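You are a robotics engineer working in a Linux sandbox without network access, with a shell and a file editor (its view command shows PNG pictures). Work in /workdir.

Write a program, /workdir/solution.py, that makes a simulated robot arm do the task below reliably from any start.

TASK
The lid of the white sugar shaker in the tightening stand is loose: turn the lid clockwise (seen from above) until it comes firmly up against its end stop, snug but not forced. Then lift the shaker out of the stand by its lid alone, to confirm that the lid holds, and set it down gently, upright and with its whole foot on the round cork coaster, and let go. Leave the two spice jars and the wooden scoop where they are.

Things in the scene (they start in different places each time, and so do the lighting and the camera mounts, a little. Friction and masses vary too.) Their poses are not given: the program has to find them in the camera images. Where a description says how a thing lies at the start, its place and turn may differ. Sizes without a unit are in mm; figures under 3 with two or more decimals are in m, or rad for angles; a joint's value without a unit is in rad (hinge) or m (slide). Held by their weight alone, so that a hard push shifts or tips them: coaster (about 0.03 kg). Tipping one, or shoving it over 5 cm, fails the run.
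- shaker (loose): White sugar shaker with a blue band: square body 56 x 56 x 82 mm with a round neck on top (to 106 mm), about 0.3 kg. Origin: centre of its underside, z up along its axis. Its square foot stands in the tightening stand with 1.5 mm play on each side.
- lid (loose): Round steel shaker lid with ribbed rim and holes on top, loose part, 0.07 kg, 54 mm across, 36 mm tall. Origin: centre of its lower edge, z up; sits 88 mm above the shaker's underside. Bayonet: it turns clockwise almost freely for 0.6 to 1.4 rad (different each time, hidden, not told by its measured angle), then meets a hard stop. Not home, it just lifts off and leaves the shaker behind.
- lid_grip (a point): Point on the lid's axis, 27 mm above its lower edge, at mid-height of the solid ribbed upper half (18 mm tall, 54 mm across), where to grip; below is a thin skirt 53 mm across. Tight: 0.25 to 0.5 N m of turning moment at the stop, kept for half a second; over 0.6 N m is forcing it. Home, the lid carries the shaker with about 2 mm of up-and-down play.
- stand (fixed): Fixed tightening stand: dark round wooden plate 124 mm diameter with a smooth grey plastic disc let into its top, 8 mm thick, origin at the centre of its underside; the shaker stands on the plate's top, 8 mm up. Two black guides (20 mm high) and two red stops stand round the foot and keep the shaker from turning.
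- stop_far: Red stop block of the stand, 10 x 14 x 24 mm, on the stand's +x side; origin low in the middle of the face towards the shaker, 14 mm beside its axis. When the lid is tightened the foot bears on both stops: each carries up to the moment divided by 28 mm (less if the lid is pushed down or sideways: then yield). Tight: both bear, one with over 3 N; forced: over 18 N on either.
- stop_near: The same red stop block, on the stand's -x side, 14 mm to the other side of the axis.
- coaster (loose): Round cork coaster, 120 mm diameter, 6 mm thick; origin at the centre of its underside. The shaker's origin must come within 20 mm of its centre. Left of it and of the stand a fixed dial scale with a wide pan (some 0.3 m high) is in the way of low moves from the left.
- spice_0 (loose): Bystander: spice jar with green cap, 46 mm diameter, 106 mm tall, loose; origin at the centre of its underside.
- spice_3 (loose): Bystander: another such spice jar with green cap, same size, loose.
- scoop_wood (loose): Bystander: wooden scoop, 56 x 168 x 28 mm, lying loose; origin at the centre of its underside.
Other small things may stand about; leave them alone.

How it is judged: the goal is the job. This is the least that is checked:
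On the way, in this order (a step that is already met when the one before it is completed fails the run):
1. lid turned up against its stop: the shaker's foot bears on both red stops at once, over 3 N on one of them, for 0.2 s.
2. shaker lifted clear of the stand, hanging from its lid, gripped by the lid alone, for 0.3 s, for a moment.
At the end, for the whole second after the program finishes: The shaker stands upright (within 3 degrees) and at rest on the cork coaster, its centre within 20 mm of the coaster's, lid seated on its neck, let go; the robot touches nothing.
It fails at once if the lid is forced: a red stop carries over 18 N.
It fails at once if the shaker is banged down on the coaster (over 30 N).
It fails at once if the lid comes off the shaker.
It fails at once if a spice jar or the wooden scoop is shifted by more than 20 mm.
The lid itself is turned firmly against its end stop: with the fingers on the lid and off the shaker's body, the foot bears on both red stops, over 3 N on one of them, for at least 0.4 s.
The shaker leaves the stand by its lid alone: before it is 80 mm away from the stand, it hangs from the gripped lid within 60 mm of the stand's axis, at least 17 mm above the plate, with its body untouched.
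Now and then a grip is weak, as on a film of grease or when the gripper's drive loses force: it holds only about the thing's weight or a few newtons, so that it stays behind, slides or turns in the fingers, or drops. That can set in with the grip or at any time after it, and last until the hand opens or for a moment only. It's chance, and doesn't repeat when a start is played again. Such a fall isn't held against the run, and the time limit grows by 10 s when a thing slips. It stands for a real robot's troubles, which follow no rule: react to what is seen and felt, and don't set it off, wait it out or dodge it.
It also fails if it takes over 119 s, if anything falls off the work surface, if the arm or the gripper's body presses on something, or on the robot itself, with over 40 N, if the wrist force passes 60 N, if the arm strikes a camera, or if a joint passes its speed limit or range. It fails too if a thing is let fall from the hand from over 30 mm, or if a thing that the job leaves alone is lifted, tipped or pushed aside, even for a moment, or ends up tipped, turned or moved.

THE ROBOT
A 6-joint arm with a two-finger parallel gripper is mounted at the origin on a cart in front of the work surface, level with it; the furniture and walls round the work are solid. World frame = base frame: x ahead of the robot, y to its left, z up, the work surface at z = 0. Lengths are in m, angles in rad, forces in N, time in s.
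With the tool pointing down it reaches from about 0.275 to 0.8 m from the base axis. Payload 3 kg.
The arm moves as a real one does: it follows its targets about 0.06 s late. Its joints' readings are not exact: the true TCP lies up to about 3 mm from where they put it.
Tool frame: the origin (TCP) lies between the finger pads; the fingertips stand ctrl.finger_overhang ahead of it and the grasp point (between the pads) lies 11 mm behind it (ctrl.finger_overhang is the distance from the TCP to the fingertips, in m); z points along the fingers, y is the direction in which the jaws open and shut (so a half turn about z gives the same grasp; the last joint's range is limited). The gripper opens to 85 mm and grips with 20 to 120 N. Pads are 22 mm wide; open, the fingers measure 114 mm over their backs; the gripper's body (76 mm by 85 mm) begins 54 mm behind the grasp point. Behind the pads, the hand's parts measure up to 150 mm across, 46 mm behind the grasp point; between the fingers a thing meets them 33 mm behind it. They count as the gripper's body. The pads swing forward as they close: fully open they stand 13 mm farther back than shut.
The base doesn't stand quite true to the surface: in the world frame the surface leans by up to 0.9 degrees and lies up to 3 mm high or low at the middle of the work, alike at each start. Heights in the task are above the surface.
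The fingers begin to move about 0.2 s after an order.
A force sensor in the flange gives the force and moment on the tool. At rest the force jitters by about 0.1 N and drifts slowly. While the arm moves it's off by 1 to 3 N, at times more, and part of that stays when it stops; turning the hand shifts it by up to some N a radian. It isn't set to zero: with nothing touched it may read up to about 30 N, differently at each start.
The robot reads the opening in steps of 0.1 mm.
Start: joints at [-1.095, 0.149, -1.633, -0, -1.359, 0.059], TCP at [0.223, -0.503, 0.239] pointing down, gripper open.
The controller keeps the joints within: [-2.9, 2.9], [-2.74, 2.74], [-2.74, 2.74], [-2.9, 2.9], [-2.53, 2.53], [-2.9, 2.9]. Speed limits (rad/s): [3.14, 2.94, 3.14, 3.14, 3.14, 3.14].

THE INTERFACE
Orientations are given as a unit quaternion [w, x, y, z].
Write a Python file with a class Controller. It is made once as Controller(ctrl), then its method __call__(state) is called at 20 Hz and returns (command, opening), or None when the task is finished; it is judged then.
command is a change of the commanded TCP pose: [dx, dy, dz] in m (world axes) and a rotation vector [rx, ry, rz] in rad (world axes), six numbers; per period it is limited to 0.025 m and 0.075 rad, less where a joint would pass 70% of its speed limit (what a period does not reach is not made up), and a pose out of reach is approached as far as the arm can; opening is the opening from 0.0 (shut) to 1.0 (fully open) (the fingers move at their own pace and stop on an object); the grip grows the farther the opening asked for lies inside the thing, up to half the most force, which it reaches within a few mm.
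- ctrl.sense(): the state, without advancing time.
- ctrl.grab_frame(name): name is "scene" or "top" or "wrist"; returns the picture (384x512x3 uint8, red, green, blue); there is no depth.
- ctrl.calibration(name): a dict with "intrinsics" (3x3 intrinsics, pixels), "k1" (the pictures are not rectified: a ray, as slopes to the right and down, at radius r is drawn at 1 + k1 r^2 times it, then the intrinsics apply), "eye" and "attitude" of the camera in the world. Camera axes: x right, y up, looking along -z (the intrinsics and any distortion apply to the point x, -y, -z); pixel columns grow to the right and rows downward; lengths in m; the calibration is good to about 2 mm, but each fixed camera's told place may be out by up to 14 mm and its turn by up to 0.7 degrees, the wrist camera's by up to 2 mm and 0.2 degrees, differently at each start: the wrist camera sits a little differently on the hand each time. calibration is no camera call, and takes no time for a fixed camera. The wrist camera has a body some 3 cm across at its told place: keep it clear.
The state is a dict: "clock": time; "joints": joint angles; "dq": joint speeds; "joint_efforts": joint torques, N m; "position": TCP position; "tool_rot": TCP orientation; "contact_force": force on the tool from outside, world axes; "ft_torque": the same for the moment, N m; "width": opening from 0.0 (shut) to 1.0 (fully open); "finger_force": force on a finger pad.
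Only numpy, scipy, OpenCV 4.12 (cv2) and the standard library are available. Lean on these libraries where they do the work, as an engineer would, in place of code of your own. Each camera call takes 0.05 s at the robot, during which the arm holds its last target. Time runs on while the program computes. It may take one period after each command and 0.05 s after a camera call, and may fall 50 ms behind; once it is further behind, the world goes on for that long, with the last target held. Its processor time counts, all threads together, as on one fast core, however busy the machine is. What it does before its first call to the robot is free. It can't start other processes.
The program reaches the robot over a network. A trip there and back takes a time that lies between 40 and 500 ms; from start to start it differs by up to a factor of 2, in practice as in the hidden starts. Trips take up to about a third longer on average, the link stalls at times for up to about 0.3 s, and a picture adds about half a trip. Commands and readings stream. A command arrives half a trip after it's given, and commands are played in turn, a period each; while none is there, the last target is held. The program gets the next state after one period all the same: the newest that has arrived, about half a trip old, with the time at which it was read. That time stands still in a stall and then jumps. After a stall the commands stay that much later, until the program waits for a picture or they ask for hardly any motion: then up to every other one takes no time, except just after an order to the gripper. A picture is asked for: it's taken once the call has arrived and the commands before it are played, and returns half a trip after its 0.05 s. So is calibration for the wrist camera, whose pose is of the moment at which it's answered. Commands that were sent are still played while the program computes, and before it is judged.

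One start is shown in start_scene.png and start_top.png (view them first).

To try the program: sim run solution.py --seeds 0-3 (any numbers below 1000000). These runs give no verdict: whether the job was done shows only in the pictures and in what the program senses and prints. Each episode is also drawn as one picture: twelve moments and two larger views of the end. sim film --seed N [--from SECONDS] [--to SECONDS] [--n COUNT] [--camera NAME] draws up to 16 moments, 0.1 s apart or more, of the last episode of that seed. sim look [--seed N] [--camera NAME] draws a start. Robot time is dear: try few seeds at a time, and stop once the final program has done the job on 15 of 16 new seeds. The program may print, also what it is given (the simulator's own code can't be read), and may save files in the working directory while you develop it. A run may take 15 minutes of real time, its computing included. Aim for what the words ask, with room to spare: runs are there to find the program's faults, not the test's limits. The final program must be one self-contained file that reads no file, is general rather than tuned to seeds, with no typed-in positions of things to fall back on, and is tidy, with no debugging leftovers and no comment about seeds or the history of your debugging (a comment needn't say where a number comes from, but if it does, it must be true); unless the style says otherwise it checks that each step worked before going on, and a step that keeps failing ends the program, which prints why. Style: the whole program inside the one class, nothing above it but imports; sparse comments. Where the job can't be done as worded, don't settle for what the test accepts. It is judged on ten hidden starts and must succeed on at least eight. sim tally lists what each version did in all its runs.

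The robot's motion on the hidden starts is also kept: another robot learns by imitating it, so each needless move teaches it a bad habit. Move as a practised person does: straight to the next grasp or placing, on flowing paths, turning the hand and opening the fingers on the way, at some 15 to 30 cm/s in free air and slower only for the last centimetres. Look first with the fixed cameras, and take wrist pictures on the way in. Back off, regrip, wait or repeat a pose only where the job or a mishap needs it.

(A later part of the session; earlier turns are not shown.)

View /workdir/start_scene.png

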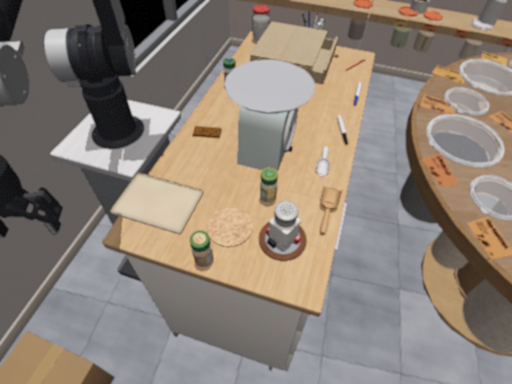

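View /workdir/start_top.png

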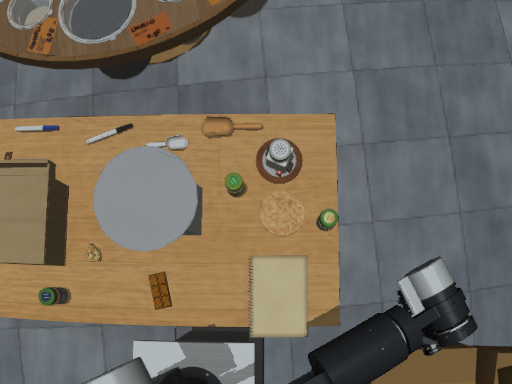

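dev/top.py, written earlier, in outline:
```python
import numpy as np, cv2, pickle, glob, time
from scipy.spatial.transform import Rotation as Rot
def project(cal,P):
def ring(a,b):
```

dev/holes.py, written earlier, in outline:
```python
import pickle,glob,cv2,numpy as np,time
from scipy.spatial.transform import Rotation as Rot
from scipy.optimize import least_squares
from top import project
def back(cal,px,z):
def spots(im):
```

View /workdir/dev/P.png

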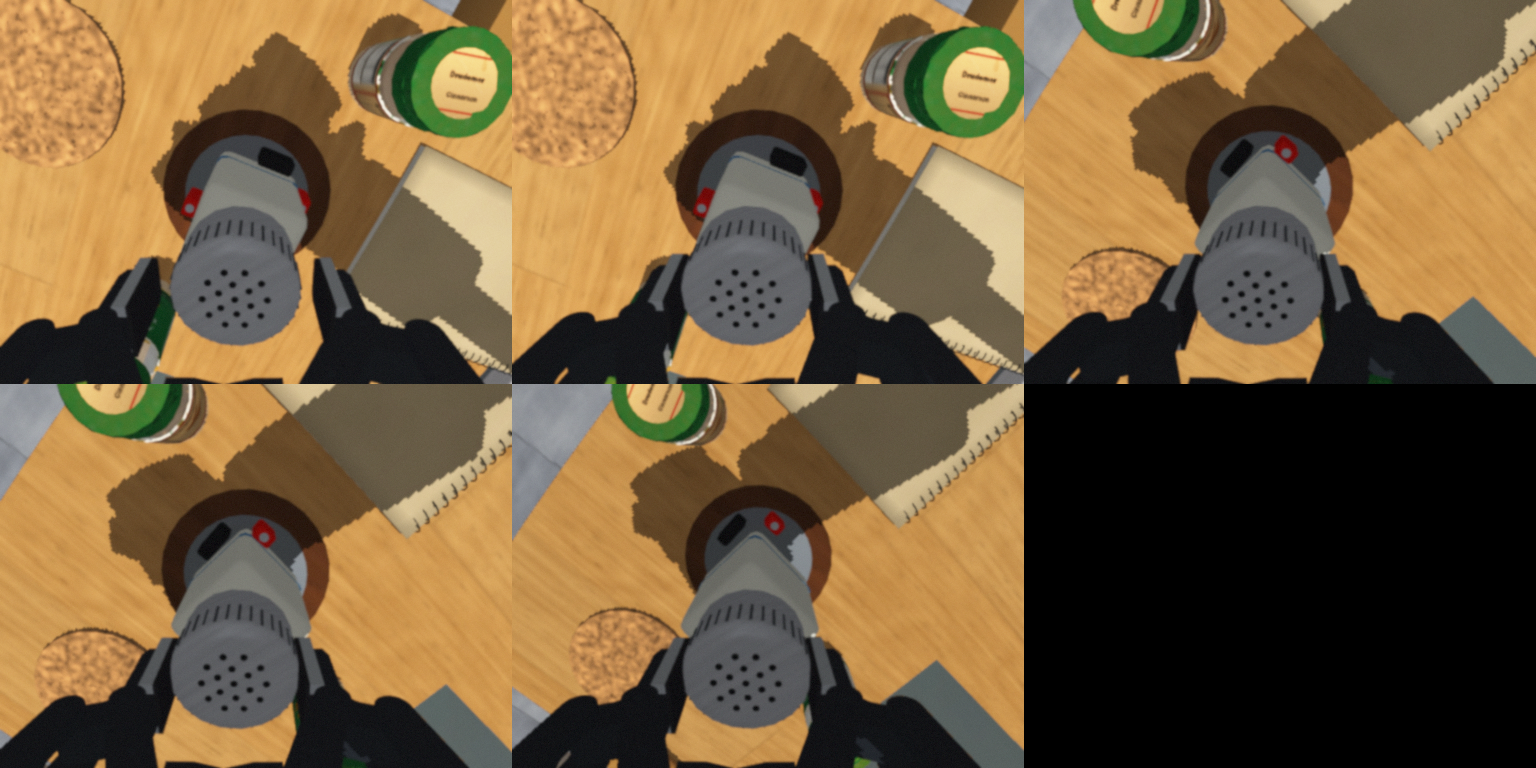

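```bash
cd /workdir; python3 - <<'E'
import pickle,numpy as np,sys,cv2
sys.path.insert(0,'dev')
np.set_printoptions(precision=1,suppress=True,linewidth=200,floatmode='fixed')
log,pics=pickle.load(open('dev/p_last.pkl','rb'))
for a,b in((36.4,37.4),(39.5,42)):
  L=[l for l in log if a<l['clock']<b]
  for l in L: print('%.2f'%l['clock'],(l['joints']-L[0]['joints'])*1e3,l['joint_efforts'],l['position']*1e3,l['p']*1e3)
from top import *
from holes import back
ims=[(d['top'],d['top_cal']) for d in D]+[(cv2.imread('pics/look_%d.png'%i)[...,::-1].copy(),D[0]['top_cal']) for i in [1]+list(range(3,14))+list(range(26,54))]
res=[]
for im,cal in ims:
    out=det(im,cal)[0]; s,c=out[0][0],out[1][0]
    f=im.astype(float); m=((f[...,1]>1.25*f[...,0])&(f[...,1]>1.3*f[...,2])&(f[...,1]>45)).astype(np.uint8)
    n,_,st,ce=cv2.connectedComponentsWithStats(m); J=back(cal,ce[1:][st[1:,4]>40],.106)[:,:2]
    u=np.clip((J-s)@(c-s)/((c-s)@(c-s)),0,1); d=np.linalg.norm(J-s-u[:,None]*(c-s),axis=1); res.append(d.min()*1e3)
print(np.sort(res))
for d in D: print(back(d['top_cal'],[[146,198],[198,198],[146,146]],.3)*1e3)
E
```

View /workdir/dev/W.png

```text
36.43 [0.0 0.0 0.0 0.0 0.0 0.0] [  5.8 -18.5   7.0  -1.5   1.6  -0.8] [ 477.2 -207.6  113.6] [ 476.9 -207.4  115.3]
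36.48 [ 0.0 -0.0  0.0  0.0 -0.0  0.0] [  5.8 -19.7   7.4  -1.5   1.4  -0.8] [ 477.2 -207.6  113.6] [ 476.9 -207.4  116.2]
36.53 [ 0.0  0.0  0.0  0.0 -0.0 -0.0] [  5.9 -22.2   8.1  -1.5   1.0  -0.8] [ 477.2 -207.6  113.6] [ 476.9 -207.4  117.1]
36.57 [ 0.0  0.0 -0.0 -0.0 -0.0  0.0] [  5.8 -24.1   8.7  -1.5   0.7  -0.8] [ 477.2 -207.6  113.6] [ 476.9 -207.4  118.3]
36.63 [ 0.0  0.0  0.0 -0.0 -0.0  0.0] [  5.8 -28.9  10.1  -1.5  -0.1  -0.8] [ 477.2 -207.6  113.6] [ 476.9 -207.4  119.5]
36.68 [ 0.0 -0.0 -0.0 -0.0  0.0 -0.0] [  5.9 -33.5  11.5  -1.5  -0.9  -0.8] [ 477.2 -207.6  113.6] [ 476.9 -207.4  120.9]
36.73 [ 0.0  0.0 -0.0 -0.0 -0.0  0.0] [  5.9 -38.9  13.2  -1.5  -1.9  -0.8] [ 477.2 -207.6  113.6] [ 476.9 -207.4  122.4]
36.78 [ 0.0 -0.3 -0.1  0.0 -0.1  0.0] [  5.8 -39.7  15.2  -1.5  -2.7  -0.8] [ 477.2 -207.6  113.7] [ 476.9 -207.4  124.0]
36.83 [-0.0 -0.6 -0.3  0.1 -0.8 -0.0] [  5.9 -44.3  17.1  -1.5  -3.1  -0.8] [ 477.0 -207.5  113.8] [ 476.9 -207.4  125.7]
36.88 [-0.0 -1.0 -0.3  0.1 -3.4 -0.0] [  5.8 -51.0  20.3  -1.5  -2.8  -0.9] [ 476.2 -207.2  114.0] [ 476.9 -207.4  127.5]
36.92 [-0.0 -1.8 -0.3  0.1 -6.8 -0.5] [  5.8 -53.9  24.4  -1.5  -2.6  -0.7] [ 475.4 -206.9  114.4] [ 476.9 -207.4  129.3]
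36.98 [ -0.0  -4.1  -0.3   0.1 -12.0  -1.1] [  5.7 -52.7  31.2  -1.5  -2.4  -0.8] [ 474.2 -206.5  115.6] [ 476.9 -207.4  131.1]
37.02 [ -0.0  -6.9  -0.1   0.1 -15.9  -1.4] [  5.6 -51.9  35.2  -1.5  -2.6  -0.7] [ 473.6 -206.3  117.1] [ 476.9 -207.4  133.0]
37.08 [ -0.0 -10.4   2.1   0.1 -20.6  -1.6] [  5.5 -50.7  33.5  -1.5  -2.6  -0.8] [ 473.9 -206.4  120.0] [ 476.9 -207.4  134.9]
37.12 [ -0.0 -12.5   4.0   0.1 -23.4  -1.7] [  5.4 -50.0  32.4  -1.6  -2.6  -0.8] [ 474.4 -206.5  121.9] [ 476.9 -207.4  136.7]
37.17 [ -0.0 -16.1   7.6   0.1 -28.6  -1.9] [  5.3 -49.0  31.3  -1.6  -2.3  -0.8] [ 475.2 -206.8  125.4] [ 476.9 -207.4  138.5]
37.23 [  0.0 -19.4  10.8   0.1 -33.8  -2.1] [  5.2 -48.8  31.6  -1.6  -2.0  -0.8] [ 475.7 -207.0  128.6] [ 476.9 -207.4  140.3]
37.28 [ -0.0 -22.0  13.0   0.1 -37.9  -2.1] [  5.1 -48.8  32.0  -1.6  -2.1  -0.8] [ 476.0 -207.1  131.0] [ 476.9 -207.4  142.0]
37.33 [ -0.0 -24.5  15.1   0.1 -41.7  -2.2] [  5.0 -48.9  32.2  -1.6  -2.1  -0.8] [ 476.3 -207.2  133.2] [ 476.9 -207.4  143.6]
37.38 [ -0.0 -26.9  17.2   0.1 -45.6  -2.3] [  5.0 -49.0  32.3  -1.6  -2.1  -0.8] [ 476.5 -207.3  135.4] [ 476.9 -207.4  145.1]
39.62 [0.0 0.0 0.0 0.0 0.0 0.0] [  1.1 -47.5  32.6  -2.2  -2.2  -0.7] [ 477.0 -207.5  153.5] [ 476.9 -207.4  153.0]
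39.67 [-0.0  0.0 -0.0  0.0 -0.0 -0.0] [  1.0 -47.5  32.6  -2.2  -2.2  -0.8] [ 477.0 -207.5  153.5] [ 476.9 -207.4  153.0]
39.73 [-0.0  0.0  0.0  0.0 -0.0  0.0] [  1.0 -47.5  32.7  -2.3  -2.2  -0.7] [ 477.0 -207.5  153.5] [ 476.9 -207.4  152.9]
39.77 [ 0.0  0.0 -0.0  0.0 -0.0  0.0] [  0.9 -47.5  32.7  -2.3  -2.2  -0.7] [ 477.0 -207.5  153.5] [ 476.9 -207.4  152.8]
39.83 [-0.0 -0.0 -0.0  0.0 -0.0  0.0] [  0.9 -47.5  32.7  -2.3  -2.2  -0.7] [ 477.0 -207.5  153.5] [ 476.9 -207.4  152.7]
39.86 [-0.0 -0.0  0.0  0.0 -0.0 -0.0] [  0.9 -47.4  32.6  -2.3  -2.2  -0.8] [ 477.0 -207.5  153.5] [ 476.9 -207.4  152.5]
39.91 [ 0.0  0.0 -0.0  0.0 -0.1 -0.0] [  0.9 -47.2  32.6  -2.3  -2.2  -0.7] [ 477.0 -207.5  153.5] [ 476.9 -207.4  152.2]
39.97 [-0.0  0.0 -0.0  0.0 -0.0 -0.0] [  0.9 -46.9  32.4  -2.3  -2.1  -0.7] [ 477.0 -207.5  153.5] [ 476.9 -207.4  151.9]
40.02 [-0.0  0.0 -0.0  0.0 -0.0  0.0] [  0.8 -46.1  32.1  -2.3  -2.0  -0.8] [ 477.0 -207.5  153.5] [ 476.9 -207.4  151.6]
40.08 [ 0.0  0.0 -0.0  0.0 -0.0 -0.0] [  0.7 -45.1  31.6  -2.3  -1.7  -0.7] [ 477.0 -207.5  153.5] [ 476.9 -207.4  151.2]
40.12 [-0.0  0.0 -0.0  0.0 -0.0 -0.0] [  0.7 -43.7  31.0  -2.3  -1.5  -0.7] [ 477.0 -207.5  153.5] [ 476.9 -207.4  150.7]
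40.17 [-0.0  0.0 -0.0  0.0 -0.0 -0.0] [  0.6 -41.9  30.2  -2.3  -1.1  -0.6] [ 477.0 -207.5  153.5] [ 476.9 -207.4  150.1]
40.23 [ 0.0 -0.0 -0.0  0.0 -0.0 -0.0] [  0.5 -39.5  29.1  -2.3  -0.6  -0.6] [ 477.0 -207.5  153.5] [ 476.9 -207.4  149.5]
40.27 [-0.0  0.0 -0.0  0.0 -0.0 -0.0] [  0.4 -36.9  27.9  -2.4   0.1  -0.5] [ 477.0 -207.5  153.5] [ 476.9 -207.4  148.9]
40.33 [-0.0  0.0  0.0  0.0 -0.0 -0.0] [  0.3 -33.5  26.3  -2.4   0.8  -0.5] [ 477.0 -207.5  153.5] [ 476.9 -207.4  148.1]
40.37 [ 0.0 -0.0 -0.0  0.0 -0.0  0.0] [  0.2 -30.0  24.6  -2.4   1.6  -0.5] [ 477.0 -207.5  153.5] [ 476.9 -207.4  147.3]
40.41 [ 0.0  0.0 -0.0  0.0 -0.0  0.0] [  0.2 -26.0  22.8  -2.4   2.5  -0.5] [ 477.0 -207.5  153.5] [ 476.9 -207.4  146.5]
[ 93.6238  94.1950  96.4183  96.9210  97.2992  99.0508 102.9028 103.1397 107.7692 107.7799 109.4552 109.4933 110.3495 110.3948 110.6664 111.0525 112.3909 112.5278 112.5931 112.6906 113.2175 113.6862
 114.1967 114.2263 115.9219 117.2094 119.0519 120.4052 120.4862 120.7593 121.3004 125.5054 128.1814 128.9092 129.9130 132.4055 136.5584 138.3748 140.5860 145.0526 154.8059 160.9303]
[[500.2983  68.7061 300.0000]
 [500.3812 -39.9591 300.0000]
 [610.8986  72.5535 300.0000]]
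[[466.1728  59.5631 300.0000]
 [464.5009 -47.8176 300.0000]
 [574.8969  61.0872 300.0000]]
```

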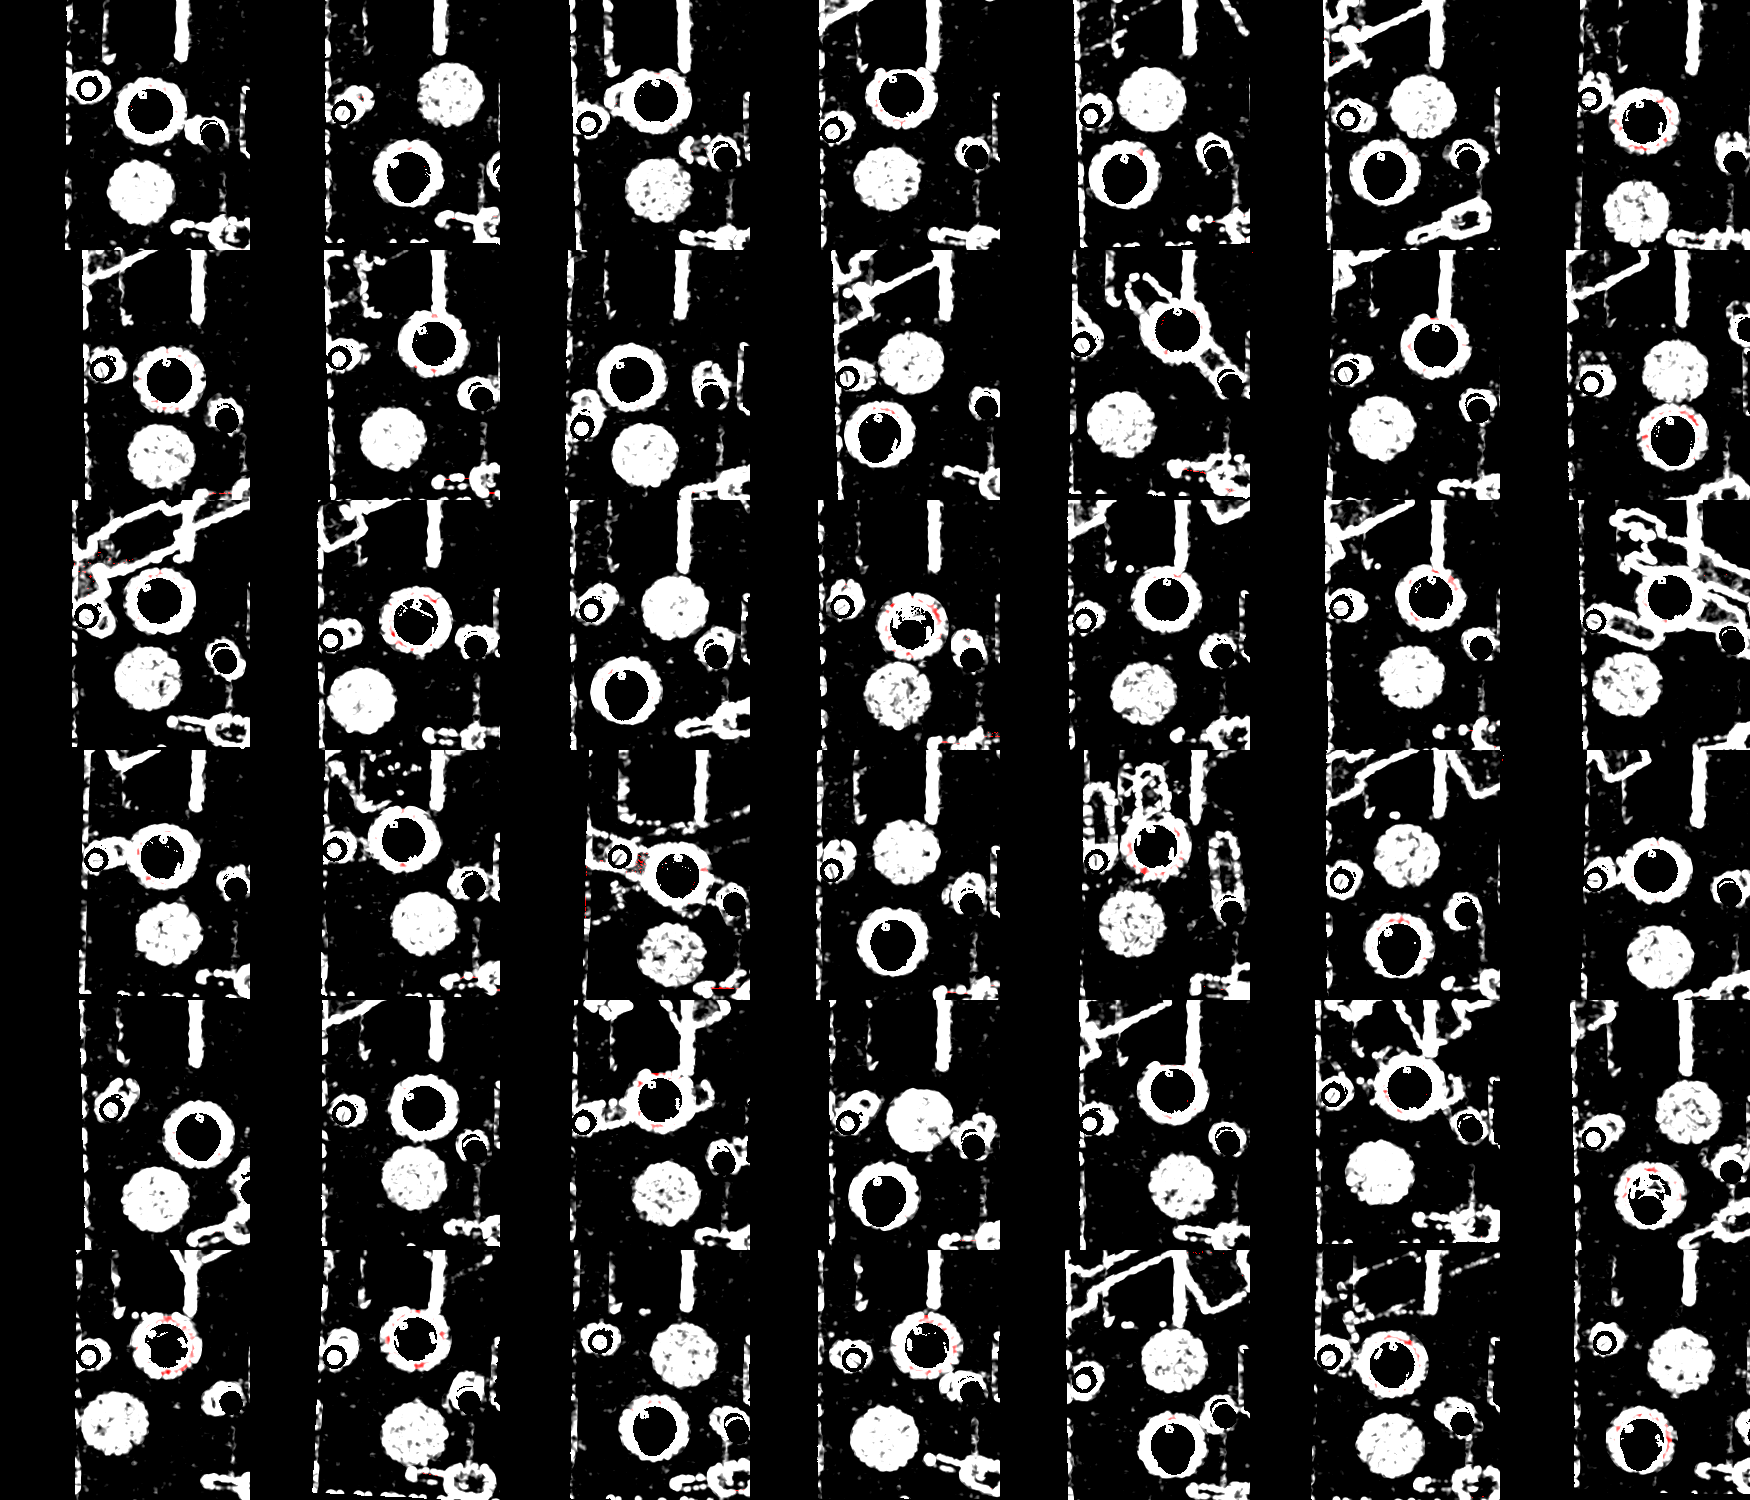

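```bash
cd /workdir; cat > solution.py <<'E'
import cv2
import numpy as np
from scipy.optimize import least_squares
from scipy.spatial.distance import cdist
from scipy.spatial.transform import Rotation


class Controller:
    """Tightens the shaker's lid, lifts the shaker by it and sets it on the coaster."""

    DT = 0.05
    UP = np.array([0.0, 0.0, 1.0])
    PLATE_TOP, COASTER_TOP, LID_TOP, LID_PLAY = 0.008, 0.006, 0.124, 0.002
    HOLE_RINGS = np.array([0.0, 0.007, 0.013])
    GRIP_DEPTH = 0.018  # TCP below the lid's top
    LIFT = 0.038
    STROKE, CLEAR, TOUCH = 0.085, 0.072, 0.0529  # openings: full, round the lid, on the lid
    GRIP_RATE = 20000.0  # pad force per metre of squeeze
    LIGHT, SNUG, FIRM = 5.0, 10.0, 25.0  # pad forces
    MOMENT = 0.34
    TRIES = 5

    class Failed(Exception):
        pass

    def __init__(self, ctrl):
        cv2.setNumThreads(1)
        self.ctrl = ctrl
        self.opening = self.STROKE
        self.history = []
        self.steps = self.job()

    def __call__(self, state):
        self.state = state
        self.fresh = not self.history or state["clock"] > self.history[-1]["clock"]
        if self.fresh:
            self.history.append(state)
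        try:
            command = next(self.steps)
        except StopIteration:
            return None
        except self.Failed as reason:
            print("Giving up:", reason)
            return None
        self.target = self.target + command[:3]
        self.attitude = Rotation.from_rotvec(command[3:]) * self.attitude
        return command, self.opening / self.STROKE

    # The job

    def job(self):
        self.target = np.array(self.state["position"])
        self.attitude = self.rotation(self.state["tool_rot"])
        stand, coaster = self.survey()
        expected = np.r_[stand, self.PLATE_TOP + self.LID_TOP]
        yield from self.approach(expected)
        seat, axis = yield from self.find_lid(expected)
        # The top camera's mounting error is common to stand and coaster.
        goal = seat + np.r_[coaster - stand, self.COASTER_TOP - self.PLATE_TOP]
        lid, free_turn = seat, 0.5
        for _ in range(self.TRIES):
            yield from self.reach(lid, axis)
            if np.linalg.norm(lid - seat) < 0.006:
                yield from self.tighten(free_turn)
                free_turn = 0.0
            else:
                yield from self.grip(self.SNUG)
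            held = yield from self.lift(lid, seat)
            if held is not None:
                yield from self.set_down(goal, held)
            yield from self.let_go()
            lid, axis = yield from self.find_lid(np.r_[self.target[:2], goal[2]])
            if np.linalg.norm((lid - goal)[:2]) < 0.012 and self.upright(axis):
                print("The lid is tight and the shaker stands on the coaster.")
                return
            print("The shaker is not on the coaster: taking it again.")
        raise self.Failed("the shaker could not be brought to the coaster")

    def approach(self, lid):
        """Stop short of the lid, so that no joint has to reverse for the grasp."""
        way = (lid - self.target) * [1, 1, 0]
        view = lid - 0.04 * way / np.linalg.norm(way) + 0.06 * self.UP
        self.opening = self.CLEAR
        yield from self.glide([(view, 0.28)], self.facing(lid), ramp=0.6)

    def reach(self, lid, axis):
        attitude = self.facing(lid)
        if self.upright(axis):
            axis = self.UP
        else:
            attitude = Rotation.align_vectors(axis, self.UP)[0] * attitude
        way = [(lid + 0.022 * axis, 0.15), (lid - 0.008 * axis, 0.1),
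               (lid - self.GRIP_DEPTH * axis, 0.05)]
        yield from self.glide(way, attitude)

    def tighten(self, free_turn):
        start = self.attitude
        for _ in range(self.TRIES):
            if (yield from self.grip(self.LIGHT)):
                if (yield from self.run_up(free_turn)) and (yield from self.snug()):
                    return
            print("The lid did not come tight: gripping it again.")
            free_turn = 0.0
            yield from self.open()
            yield from self.glide([(self.target, 0.1)], start)
        raise self.Failed("the lid keeps slipping or finds no stop")

    def run_up(self, free_turn):
        """Turn to the stop. The light grip slips before the link's delay can force the lid."""
        turned, rate = 0.0, 0.0
        while turned < 1.85:
            if self.moment(2) > 0.11:
                return True
            rate += np.clip((0.8 if turned < free_turn else 0.4) - rate, -0.1, 0.15)
            turned += rate * self.DT
            yield self.clockwise(rate)
        return False

    def snug(self):
        """Build up the moment, keep it, then take the strain off for the lift."""
        yield from self.wait(0.3)
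        self.squeeze(self.SNUG)
        yield from self.wait(0.2)
        turned, since = 0.0, None
        for _ in range(round(8 / self.DT)):
            moment, now = self.moment(3), self.state["clock"]
            if not 0.28 < moment < 0.46:
                since = None
            elif since is None:
                since = now
            elif now - since > 0.6:
                break
            rate = np.clip(0.14 * (self.MOMENT - moment), -0.03, 0.03) * self.fresh
            turned += rate * self.DT
            if turned > 0.1:
                return False
            yield self.clockwise(rate)
        else:
            return False
        for _ in range(round(1.2 / self.DT)):
            if self.moment(1) < 0.17:
                break
            yield self.clockwise(-0.05 * self.fresh)
        return True

    def lift(self, lid, seat):
        """Returns the lid's top relative to the TCP, or None if the shaker isn't hanging."""
        self.squeeze(self.FIRM)
        rise = seat[2] + self.LIFT - lid[2]
        heading = self.attitude.apply([1, 0, 0])
        top = self.target + max(rise, 0.015) * self.UP
        yield from self.glide([(top, 0.1)], self.down(np.arctan2(heading[1], heading[0])))
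        seen = self.see_lid(self.target + self.GRIP_DEPTH * self.UP)
        yield from self.wait(0.1)
        if seen is None or not self.holding():
            return None
        held = seen[0] - self.state["position"]
        if held[2] < self.GRIP_DEPTH - 0.005 or self.push(3) > -1.5:
            yield from self.touch_down(self.target[2] - rise - 0.01, 0.01)
            return None
        return held

    def set_down(self, goal, held):
        rest = goal - held + self.LID_PLAY * self.UP
        way = [(np.r_[rest[:2], self.target[2]], 0.2), (rest + 0.012 * self.UP, 0.08),
               (rest + 0.004 * self.UP, 0.025)]
        for command in self.glide(way, self.attitude, end_speed=0.006):
            if not self.holding():
                return
            if np.linalg.norm((self.target - rest)[:2]) < 0.02:
                self.squeeze(self.SNUG)
                if self.push(2) > -0.5:
                    break
            yield command
        yield from self.touch_down(rest[2] - 0.012, 0.006)

    def touch_down(self, lowest, speed):
        """Lower until the shaker's weight is off the hand."""
        while self.target[2] > lowest and self.holding() and self.push(2) < -1.7:
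            yield np.r_[0, 0, -speed * self.DT * self.fresh, 0, 0, 0]

    def let_go(self):
        yield from self.open()
        yield from self.glide([(self.target + 0.07 * self.UP, 0.2)], self.attitude)

    # Hand and force sense

    def grip(self, force):
        """Close on the lid, zero the force sense on the way, and trim the pad force."""
        self.touch = self.TOUCH
        self.squeeze(force)
        idle = [self.state]
        for _ in range(round(2 / self.DT)):
            if self.state["width"] * self.STROKE < self.opening + 0.0012:
                break
            if self.state["width"] * self.STROKE > self.TOUCH + 0.008:
                idle.append(self.state)
            yield np.zeros(6)
        self.zero_force = np.median([s["contact_force"][2] for s in idle[-6:]])
        self.zero_moment = np.median([s["ft_torque"][2] for s in idle[-6:]])
        yield from self.wait(0.1)
        for _ in range(4):
            error = self.state["finger_force"] - force
            if abs(error) < 0.25 * force:
                return True
            self.touch += np.clip(error / self.GRIP_RATE, -0.0003, 0.0003)
            self.squeeze(force)
            yield from self.wait(0.65)
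        return False

    def squeeze(self, force):
        self.opening = self.touch - force / self.GRIP_RATE

    def open(self):
        self.opening = self.CLEAR
        for _ in range(round(2 / self.DT)):
            if self.state["width"] * self.STROKE > self.TOUCH + 0.003:
                return
            yield np.zeros(6)
        raise self.Failed("the hand does not open")

    def holding(self):
        return max(s["finger_force"] for s in self.history[-3:]) > 0.5

    def moment(self, samples):
        return np.mean([s["ft_torque"][2] for s in self.history[-samples:]]) - self.zero_moment

    def push(self, samples):
        return np.mean([s["contact_force"][2] for s in self.history[-samples:]]) - self.zero_force

    # Motion

    def glide(self, way, attitude, ramp=0.4, end_speed=0.0):
        """Commands along (point, speed) legs, with rounded corners and soft ends."""
        turn = (attitude * self.attitude.inv()).as_rotvec()
        legs, here = [], self.target
        for point, speed in way:
            seconds = np.linalg.norm(point - here) / speed
            spin = np.zeros(3) if legs else turn
            count = int(max(seconds, np.linalg.norm(spin) / 1.2) / self.DT) + 1
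            legs.append(np.tile(np.r_[point - here, spin] / count, (count, 1)))
            here = point
        window = np.hanning(round(ramp / self.DT) + 2)[1:-1]
        commands = np.apply_along_axis(np.convolve, 0, np.vstack(legs), window / window.sum())
        while np.linalg.norm(commands[-1, :3]) < end_speed * self.DT and len(commands) > 1:
            commands = commands[:-1]
        yield from commands

    def wait(self, seconds):
        for _ in range(round(seconds / self.DT)):
            yield np.zeros(6)

    def clockwise(self, rate):
        return np.r_[0, 0, 0, 0, 0, -rate * self.DT]

    def facing(self, point):
        """Hand down with the last joint at mid-range, leaving room for the turn."""
        return self.down(np.arctan2(point[1], point[0]))

    def upright(self, axis):
        return axis[2] > np.cos(np.radians(3.5))

    @staticmethod
    def down(yaw):
        return Rotation.from_euler("xz", [np.pi, yaw])

    @staticmethod
    def rotation(quaternion):
        return Rotation.from_quat(np.roll(quaternion, -1))

    # Vision

    def survey(self):
        """Stand and coaster in a plan view made from the top camera; the wrist camera's mount."""
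        self.lens = self.ctrl.calibration("wrist")
        self.mount_eye = self.attitude.inv().apply(self.lens["eye"] - self.target)
        self.mount_turn = self.attitude.inv() * self.rotation(self.lens["attitude"])

        camera, cell = self.ctrl.calibration("top"), 0.002
        grid = np.dstack(np.meshgrid(np.arange(0.2, 0.86, cell), np.arange(-0.6, 0.6, cell)))
        points = np.dstack([grid, np.full(grid.shape[:2], self.COASTER_TOP)]) - camera["eye"]
        local = points @ self.rotation(camera["attitude"]).as_matrix()
        slopes = local[..., :2] * [1, -1] / -local[..., 2:]
        slopes *= 1 + camera["k1"] * (slopes ** 2).sum(axis=2, keepdims=True)
        matrix = np.asarray(camera["intrinsics"])
        pixels = np.float32(slopes * matrix.diagonal()[:2] + matrix[:2, 2])

        def share(image, inner, outer):
            reach = int(outer / cell) + 1
            radius = cell * np.hypot(*np.mgrid[-reach:reach + 1, -reach:reach + 1])
            ring = np.float32((radius >= inner) & (radius <= outer))
            return cv2.filter2D(np.float32(image), -1, ring / ring.sum())

        for _ in range(3):
            plan = cv2.remap(self.ctrl.grab_frame("top"), pixels, None, cv2.INTER_CUBIC)
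            red, green, blue = cv2.split(np.float32(plan) + 1)
            wood = (red > 1.25 * blue) & (red > 1.05 * green) & (green > blue)
            brown = (red > 1.35 * green) & (green < 0.65 * np.median(green[wood]))
            rim = share(brown, 0.05, 0.06) - share(brown, 0.066, 0.076) - share(brown, 0, 0.04)
            stand = grid.reshape(-1, 2)[rim.argmax()]

            # Cork is speckled in every direction, wood grain and shadow edges in only one.
            speckle = np.sqrt(np.abs(cv2.cornerMinEigenVal(np.log(green), 5)))
            cork = np.clip((speckle / np.median(speckle[wood]) - 1.3) / 1.2, 0, 1)
            cork *= (red > 1.2 * blue) & (red > 0.95 * green)
            cork *= np.linalg.norm(grid - stand, axis=2) > 0.07
            disc = share(cork, 0, 0.06) - 0.5 * share(cork, 0.066, 0.076)
            if rim.max() > 0.4 and disc.max() > 0.55:
                return stand, grid.reshape(-1, 2)[disc.argmax()]
        raise self.Failed("the top camera does not show both stand and coaster")

    def find_lid(self, expected):
        for rise in (0.0, 0.03, 0.06):
            if rise:
                yield from self.glide([(self.target + rise * self.UP, 0.15)], self.attitude)
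            seen = self.see_lid(expected)
            if seen is not None:
                return seen
        raise self.Failed("no standing shaker is in the wrist camera's view")

    def see_lid(self, expected):
        """Centre and axis of the lid's top, from its rings of holes in a wrist picture."""
        spots = self.dark_spots(self.ctrl.grab_frame("wrist"))
        self.state = self.ctrl.sense()
        if len(spots) < 12:
            return None
        tool = self.rotation(self.state["tool_rot"])
        eye = self.state["position"] + tool.apply(self.mount_eye)
        slopes = cv2.undistortPoints(spots[:, None], np.asarray(self.lens["intrinsics"]),
                                     np.array([self.lens["k1"], 0, 0, 0]))[:, 0]
        rays = (tool * self.mount_turn).apply(np.c_[slopes * [1, -1], -np.ones(len(slopes))])

        def off_rings(radii):
            gaps = radii[..., None] - self.HOLE_RINGS
            return np.take_along_axis(gaps, np.abs(gaps).argmin(axis=-1)[..., None], -1)[..., 0]

        best, centre, near = 0.0, None, None
        for height in expected[2] + np.arange(-0.04, 0.031, 0.01):
            points = eye + rays * (height - eye[2]) / rays[:, 2:]
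            radii = cdist(points, points)
            votes = np.exp(-(off_rings(radii) / 0.001) ** 2).sum(axis=1)
            if votes.max() > best:
                best, centre, near = votes.max(), points[votes.argmax()], radii[votes.argmax()] < 0.017
        if near.sum() < 12:
            return None

        def misfit(x, stiffness):
            normal = np.r_[x[3:], 1]
            hits = eye + rays[near] * ((x[:3] - eye) @ normal / (rays[near] @ normal))[:, None]
            return np.r_[1000 * off_rings(np.linalg.norm(hits - x[:3], axis=1)), stiffness * x[3:]]

        def fit(start, stiffness):
            return least_squares(misfit, start, args=(stiffness,), loss="soft_l1", f_scale=0.1,
                                 x_scale=[0.001, 0.001, 0.005, 0.05, 0.05], max_nfev=25)

        result = fit(np.r_[centre, 0, 0], 0.3)
        axis = np.r_[result.x[3:], 1] / np.linalg.norm(np.r_[result.x[3:], 1])
        if self.upright(axis):
            result = fit(np.r_[result.x[:3], 0, 0], 100.0)
        if (np.abs(result.fun[:-2]) < 0.3).sum() < 12:
            return None
        return result.x[:3], axis

    @staticmethod
    def dark_spots(picture):
        grey = cv2.GaussianBlur(np.float32(picture).mean(axis=2), (0, 0), 0.8) + 4
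        around = cv2.morphologyEx(grey, cv2.MORPH_CLOSE, np.ones((9, 9), np.uint8))
        depth = 1 - grey / around
        peaks = (depth >= cv2.dilate(depth, np.ones((7, 7), np.uint8))) & (depth > 0.3)
        offsets = np.mgrid[-3:4, -3:4]
        spots = []
        for row, col in np.argwhere(peaks[3:-3, 3:-3]) + 3:
            weight = np.maximum(depth[row - 3:row + 4, col - 3:col + 4] - 0.4 * depth[row, col], 0)
            down, right = (offsets * weight).sum(axis=(1, 2)) / weight.sum()
            spots.append((col + right, row + down))
        return np.array(spots)
E
cat > dev/mk.py <<'E'
src=open('/workdir/solution.py').read()
import sys
src+='''
import pickle,time,os
_Base=Controller
class _Spy:
    def __init__(s,c,o): s.c=c; s.o=o; s.finger_overhang=c.finger_overhang
    def sense(s): return s.c.sense()
    def calibration(s,n):
        r=s.c.calibration(n); s.o.cals[n]=r; return r
    def grab_frame(s,n):
        im=s.c.grab_frame(n); s.o.pics.append((im,n,s.c.sense())); return im
class Controller(_Base):
    def __init__(s,c):
        s.log=[];s.pics=[];s.cals={};s.a=0;s.ph='';s.name='/workdir/dev/runs/%d.pkl'%time.time_ns()
        _Base.__init__(s,_Spy(c,s))
    def see_lid(s,e):
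        t=time.process_time(); r=_Base.see_lid(s,e)
        print('  %.2f see'%s.state['clock'],None if r is None else ((r[0]*1e3).round(1),np.degrees(r[1][:2]).round(1),'rel',((r[0]-s.state['position'])*1e3).round(1)),'cpu %.3f'%(time.process_time()-t)); return r
    def survey(s):
        r=_Base.survey(s); s.sv=r; print(s.name[-23:],r); return r
    def __call__(s,st):
        r=_Base.__call__(s,st)
        g=s.steps; ph=[]
        while g is not None and hasattr(g,'gi_code'): ph.append(g.gi_code.co_name); g=g.gi_yieldfrom
        ph=[p for p in ph[1:] if p not in('glide','wait')]; ph=ph[-1] if ph else '-'
        if ph!=s.ph:
            s.ph=ph; print('  %.2f %s'%(st['clock'],ph),'g %.1f'%st['finger_force'],('M %.2f Fz %.1f'%(s.moment(2),s.push(2)) if hasattr(s,'zero_force') else ''),'a %.2f'%s.a,'z %.1f'%(st['position'][2]*1e3))
            with open(s.name,'wb') as f: pickle.dump((s.log,[],s.cals),f)
        if r is not None: s.a+=r[0][5]; s.log.append(dict(st,p=s.target.copy(),op=r[1],a=s.a,ph=ph))
        else:
            with open(s.name,'wb') as f: pickle.dump((s.log,s.pics,s.cals),f)
        return r
'''
if len(sys.argv)>1: src+=open(sys.argv[1]).read()
open('/workdir/dev/logged.py','w').write(src)
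E
mkdir -p dev/runs; cat > dev/offline.py <<'E'
import sys,pickle,glob,cv2,numpy as np,time
sys.path[:0]=['/workdir','/workdir/dev']
from solution import Controller as C
from top import D,det
class F:
    def calibration(s,n): return s.cal if n=='top' else D[0]['wrist_cal']
    def grab_frame(s,n): return s.im
    def sense(s): return s.st
f=F(); c=C(f); c.target=D[0]['st']['position']; c.attitude=c.rotation(D[0]['st']['tool_rot'])
ims=[(d['top'],d['top_cal']) for d in D]+[(cv2.imread('pics/look_%d.png'%i)[...,::-1].copy(),D[0]['top_cal']) for i in [1]+list(range(3,14))+list(range(26,54))]
e=[]
for f.im,f.cal in ims:
    t=time.process_time(); s,k=c.survey(); t=time.process_time()-t; o=det(f.im,f.cal)[0]; e.append(np.r_[s-o[0][0],k-o[1][0]]*1e3)
print(np.abs(e).max(0),t)
for p in sorted(glob.glob('dev/p_*')):
  for f.im,cal,a,f.st in pickle.load(open(p,'rb'))[1]:
    t=time.process_time(); r=c.see_lid(np.array([.48,-.2,max(.132,min(.17,f.st['position'][2]+.018)) if f.st['finger_force']>1 else .132])); print(r and (r[0]*1e3).round(1),r and np.degrees(r[1][:2]).round(1),(f.st['position']*1e3).round(1),round(time.process_time()-t,3))
E
python3 dev/offline.py
```

```text
[2. 2. 2. 2.] 0.0666421650000002
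None None [ 222.6 -502.7  238.7] 0.008
[ 475.4 -204.7  132.1] [ 1.2 -0.3] [ 482.3 -210.2  240.6] 0.013
[ 475.9 -205.2  131.8] [ 0.4 -0.2] [ 482.1 -210.1  200.4] 0.011
[ 475.7 -205.4  131.6] [ 0.9 -0.1] [ 482.1 -210.1  170.3] 0.013
[ 474.8 -206.9  132.1] [1.1 0.2] [ 482.1 -210.1  170.3] 0.012
[ 478.2 -205.1  131. ] [0.7 0.1] [ 482.1 -210.1  170.3] 0.012
[ 478.2 -205.1  131. ] [0.7 0. ] [ 482.1 -210.1  170.3] 0.012
[ 475.5 -205.8  131.5] [0.6 0. ] [ 477.1 -207.5  113.4] 0.013
[ 476.  -205.7  131.6] [0.8 0. ] [ 477.1 -207.5  113.4] 0.012
[ 479.1 -205.3  130.8] [1.1 0. ] [ 477.  -207.5  113.4] 0.013
[ 479.1 -205.3  130.9] [0.8 0.2] [ 477.2 -207.6  113.6] 0.012
[ 478.8 -205.4  170.7] [ 0.7 -0.1] [ 477.  -207.5  153.5] 0.013
```

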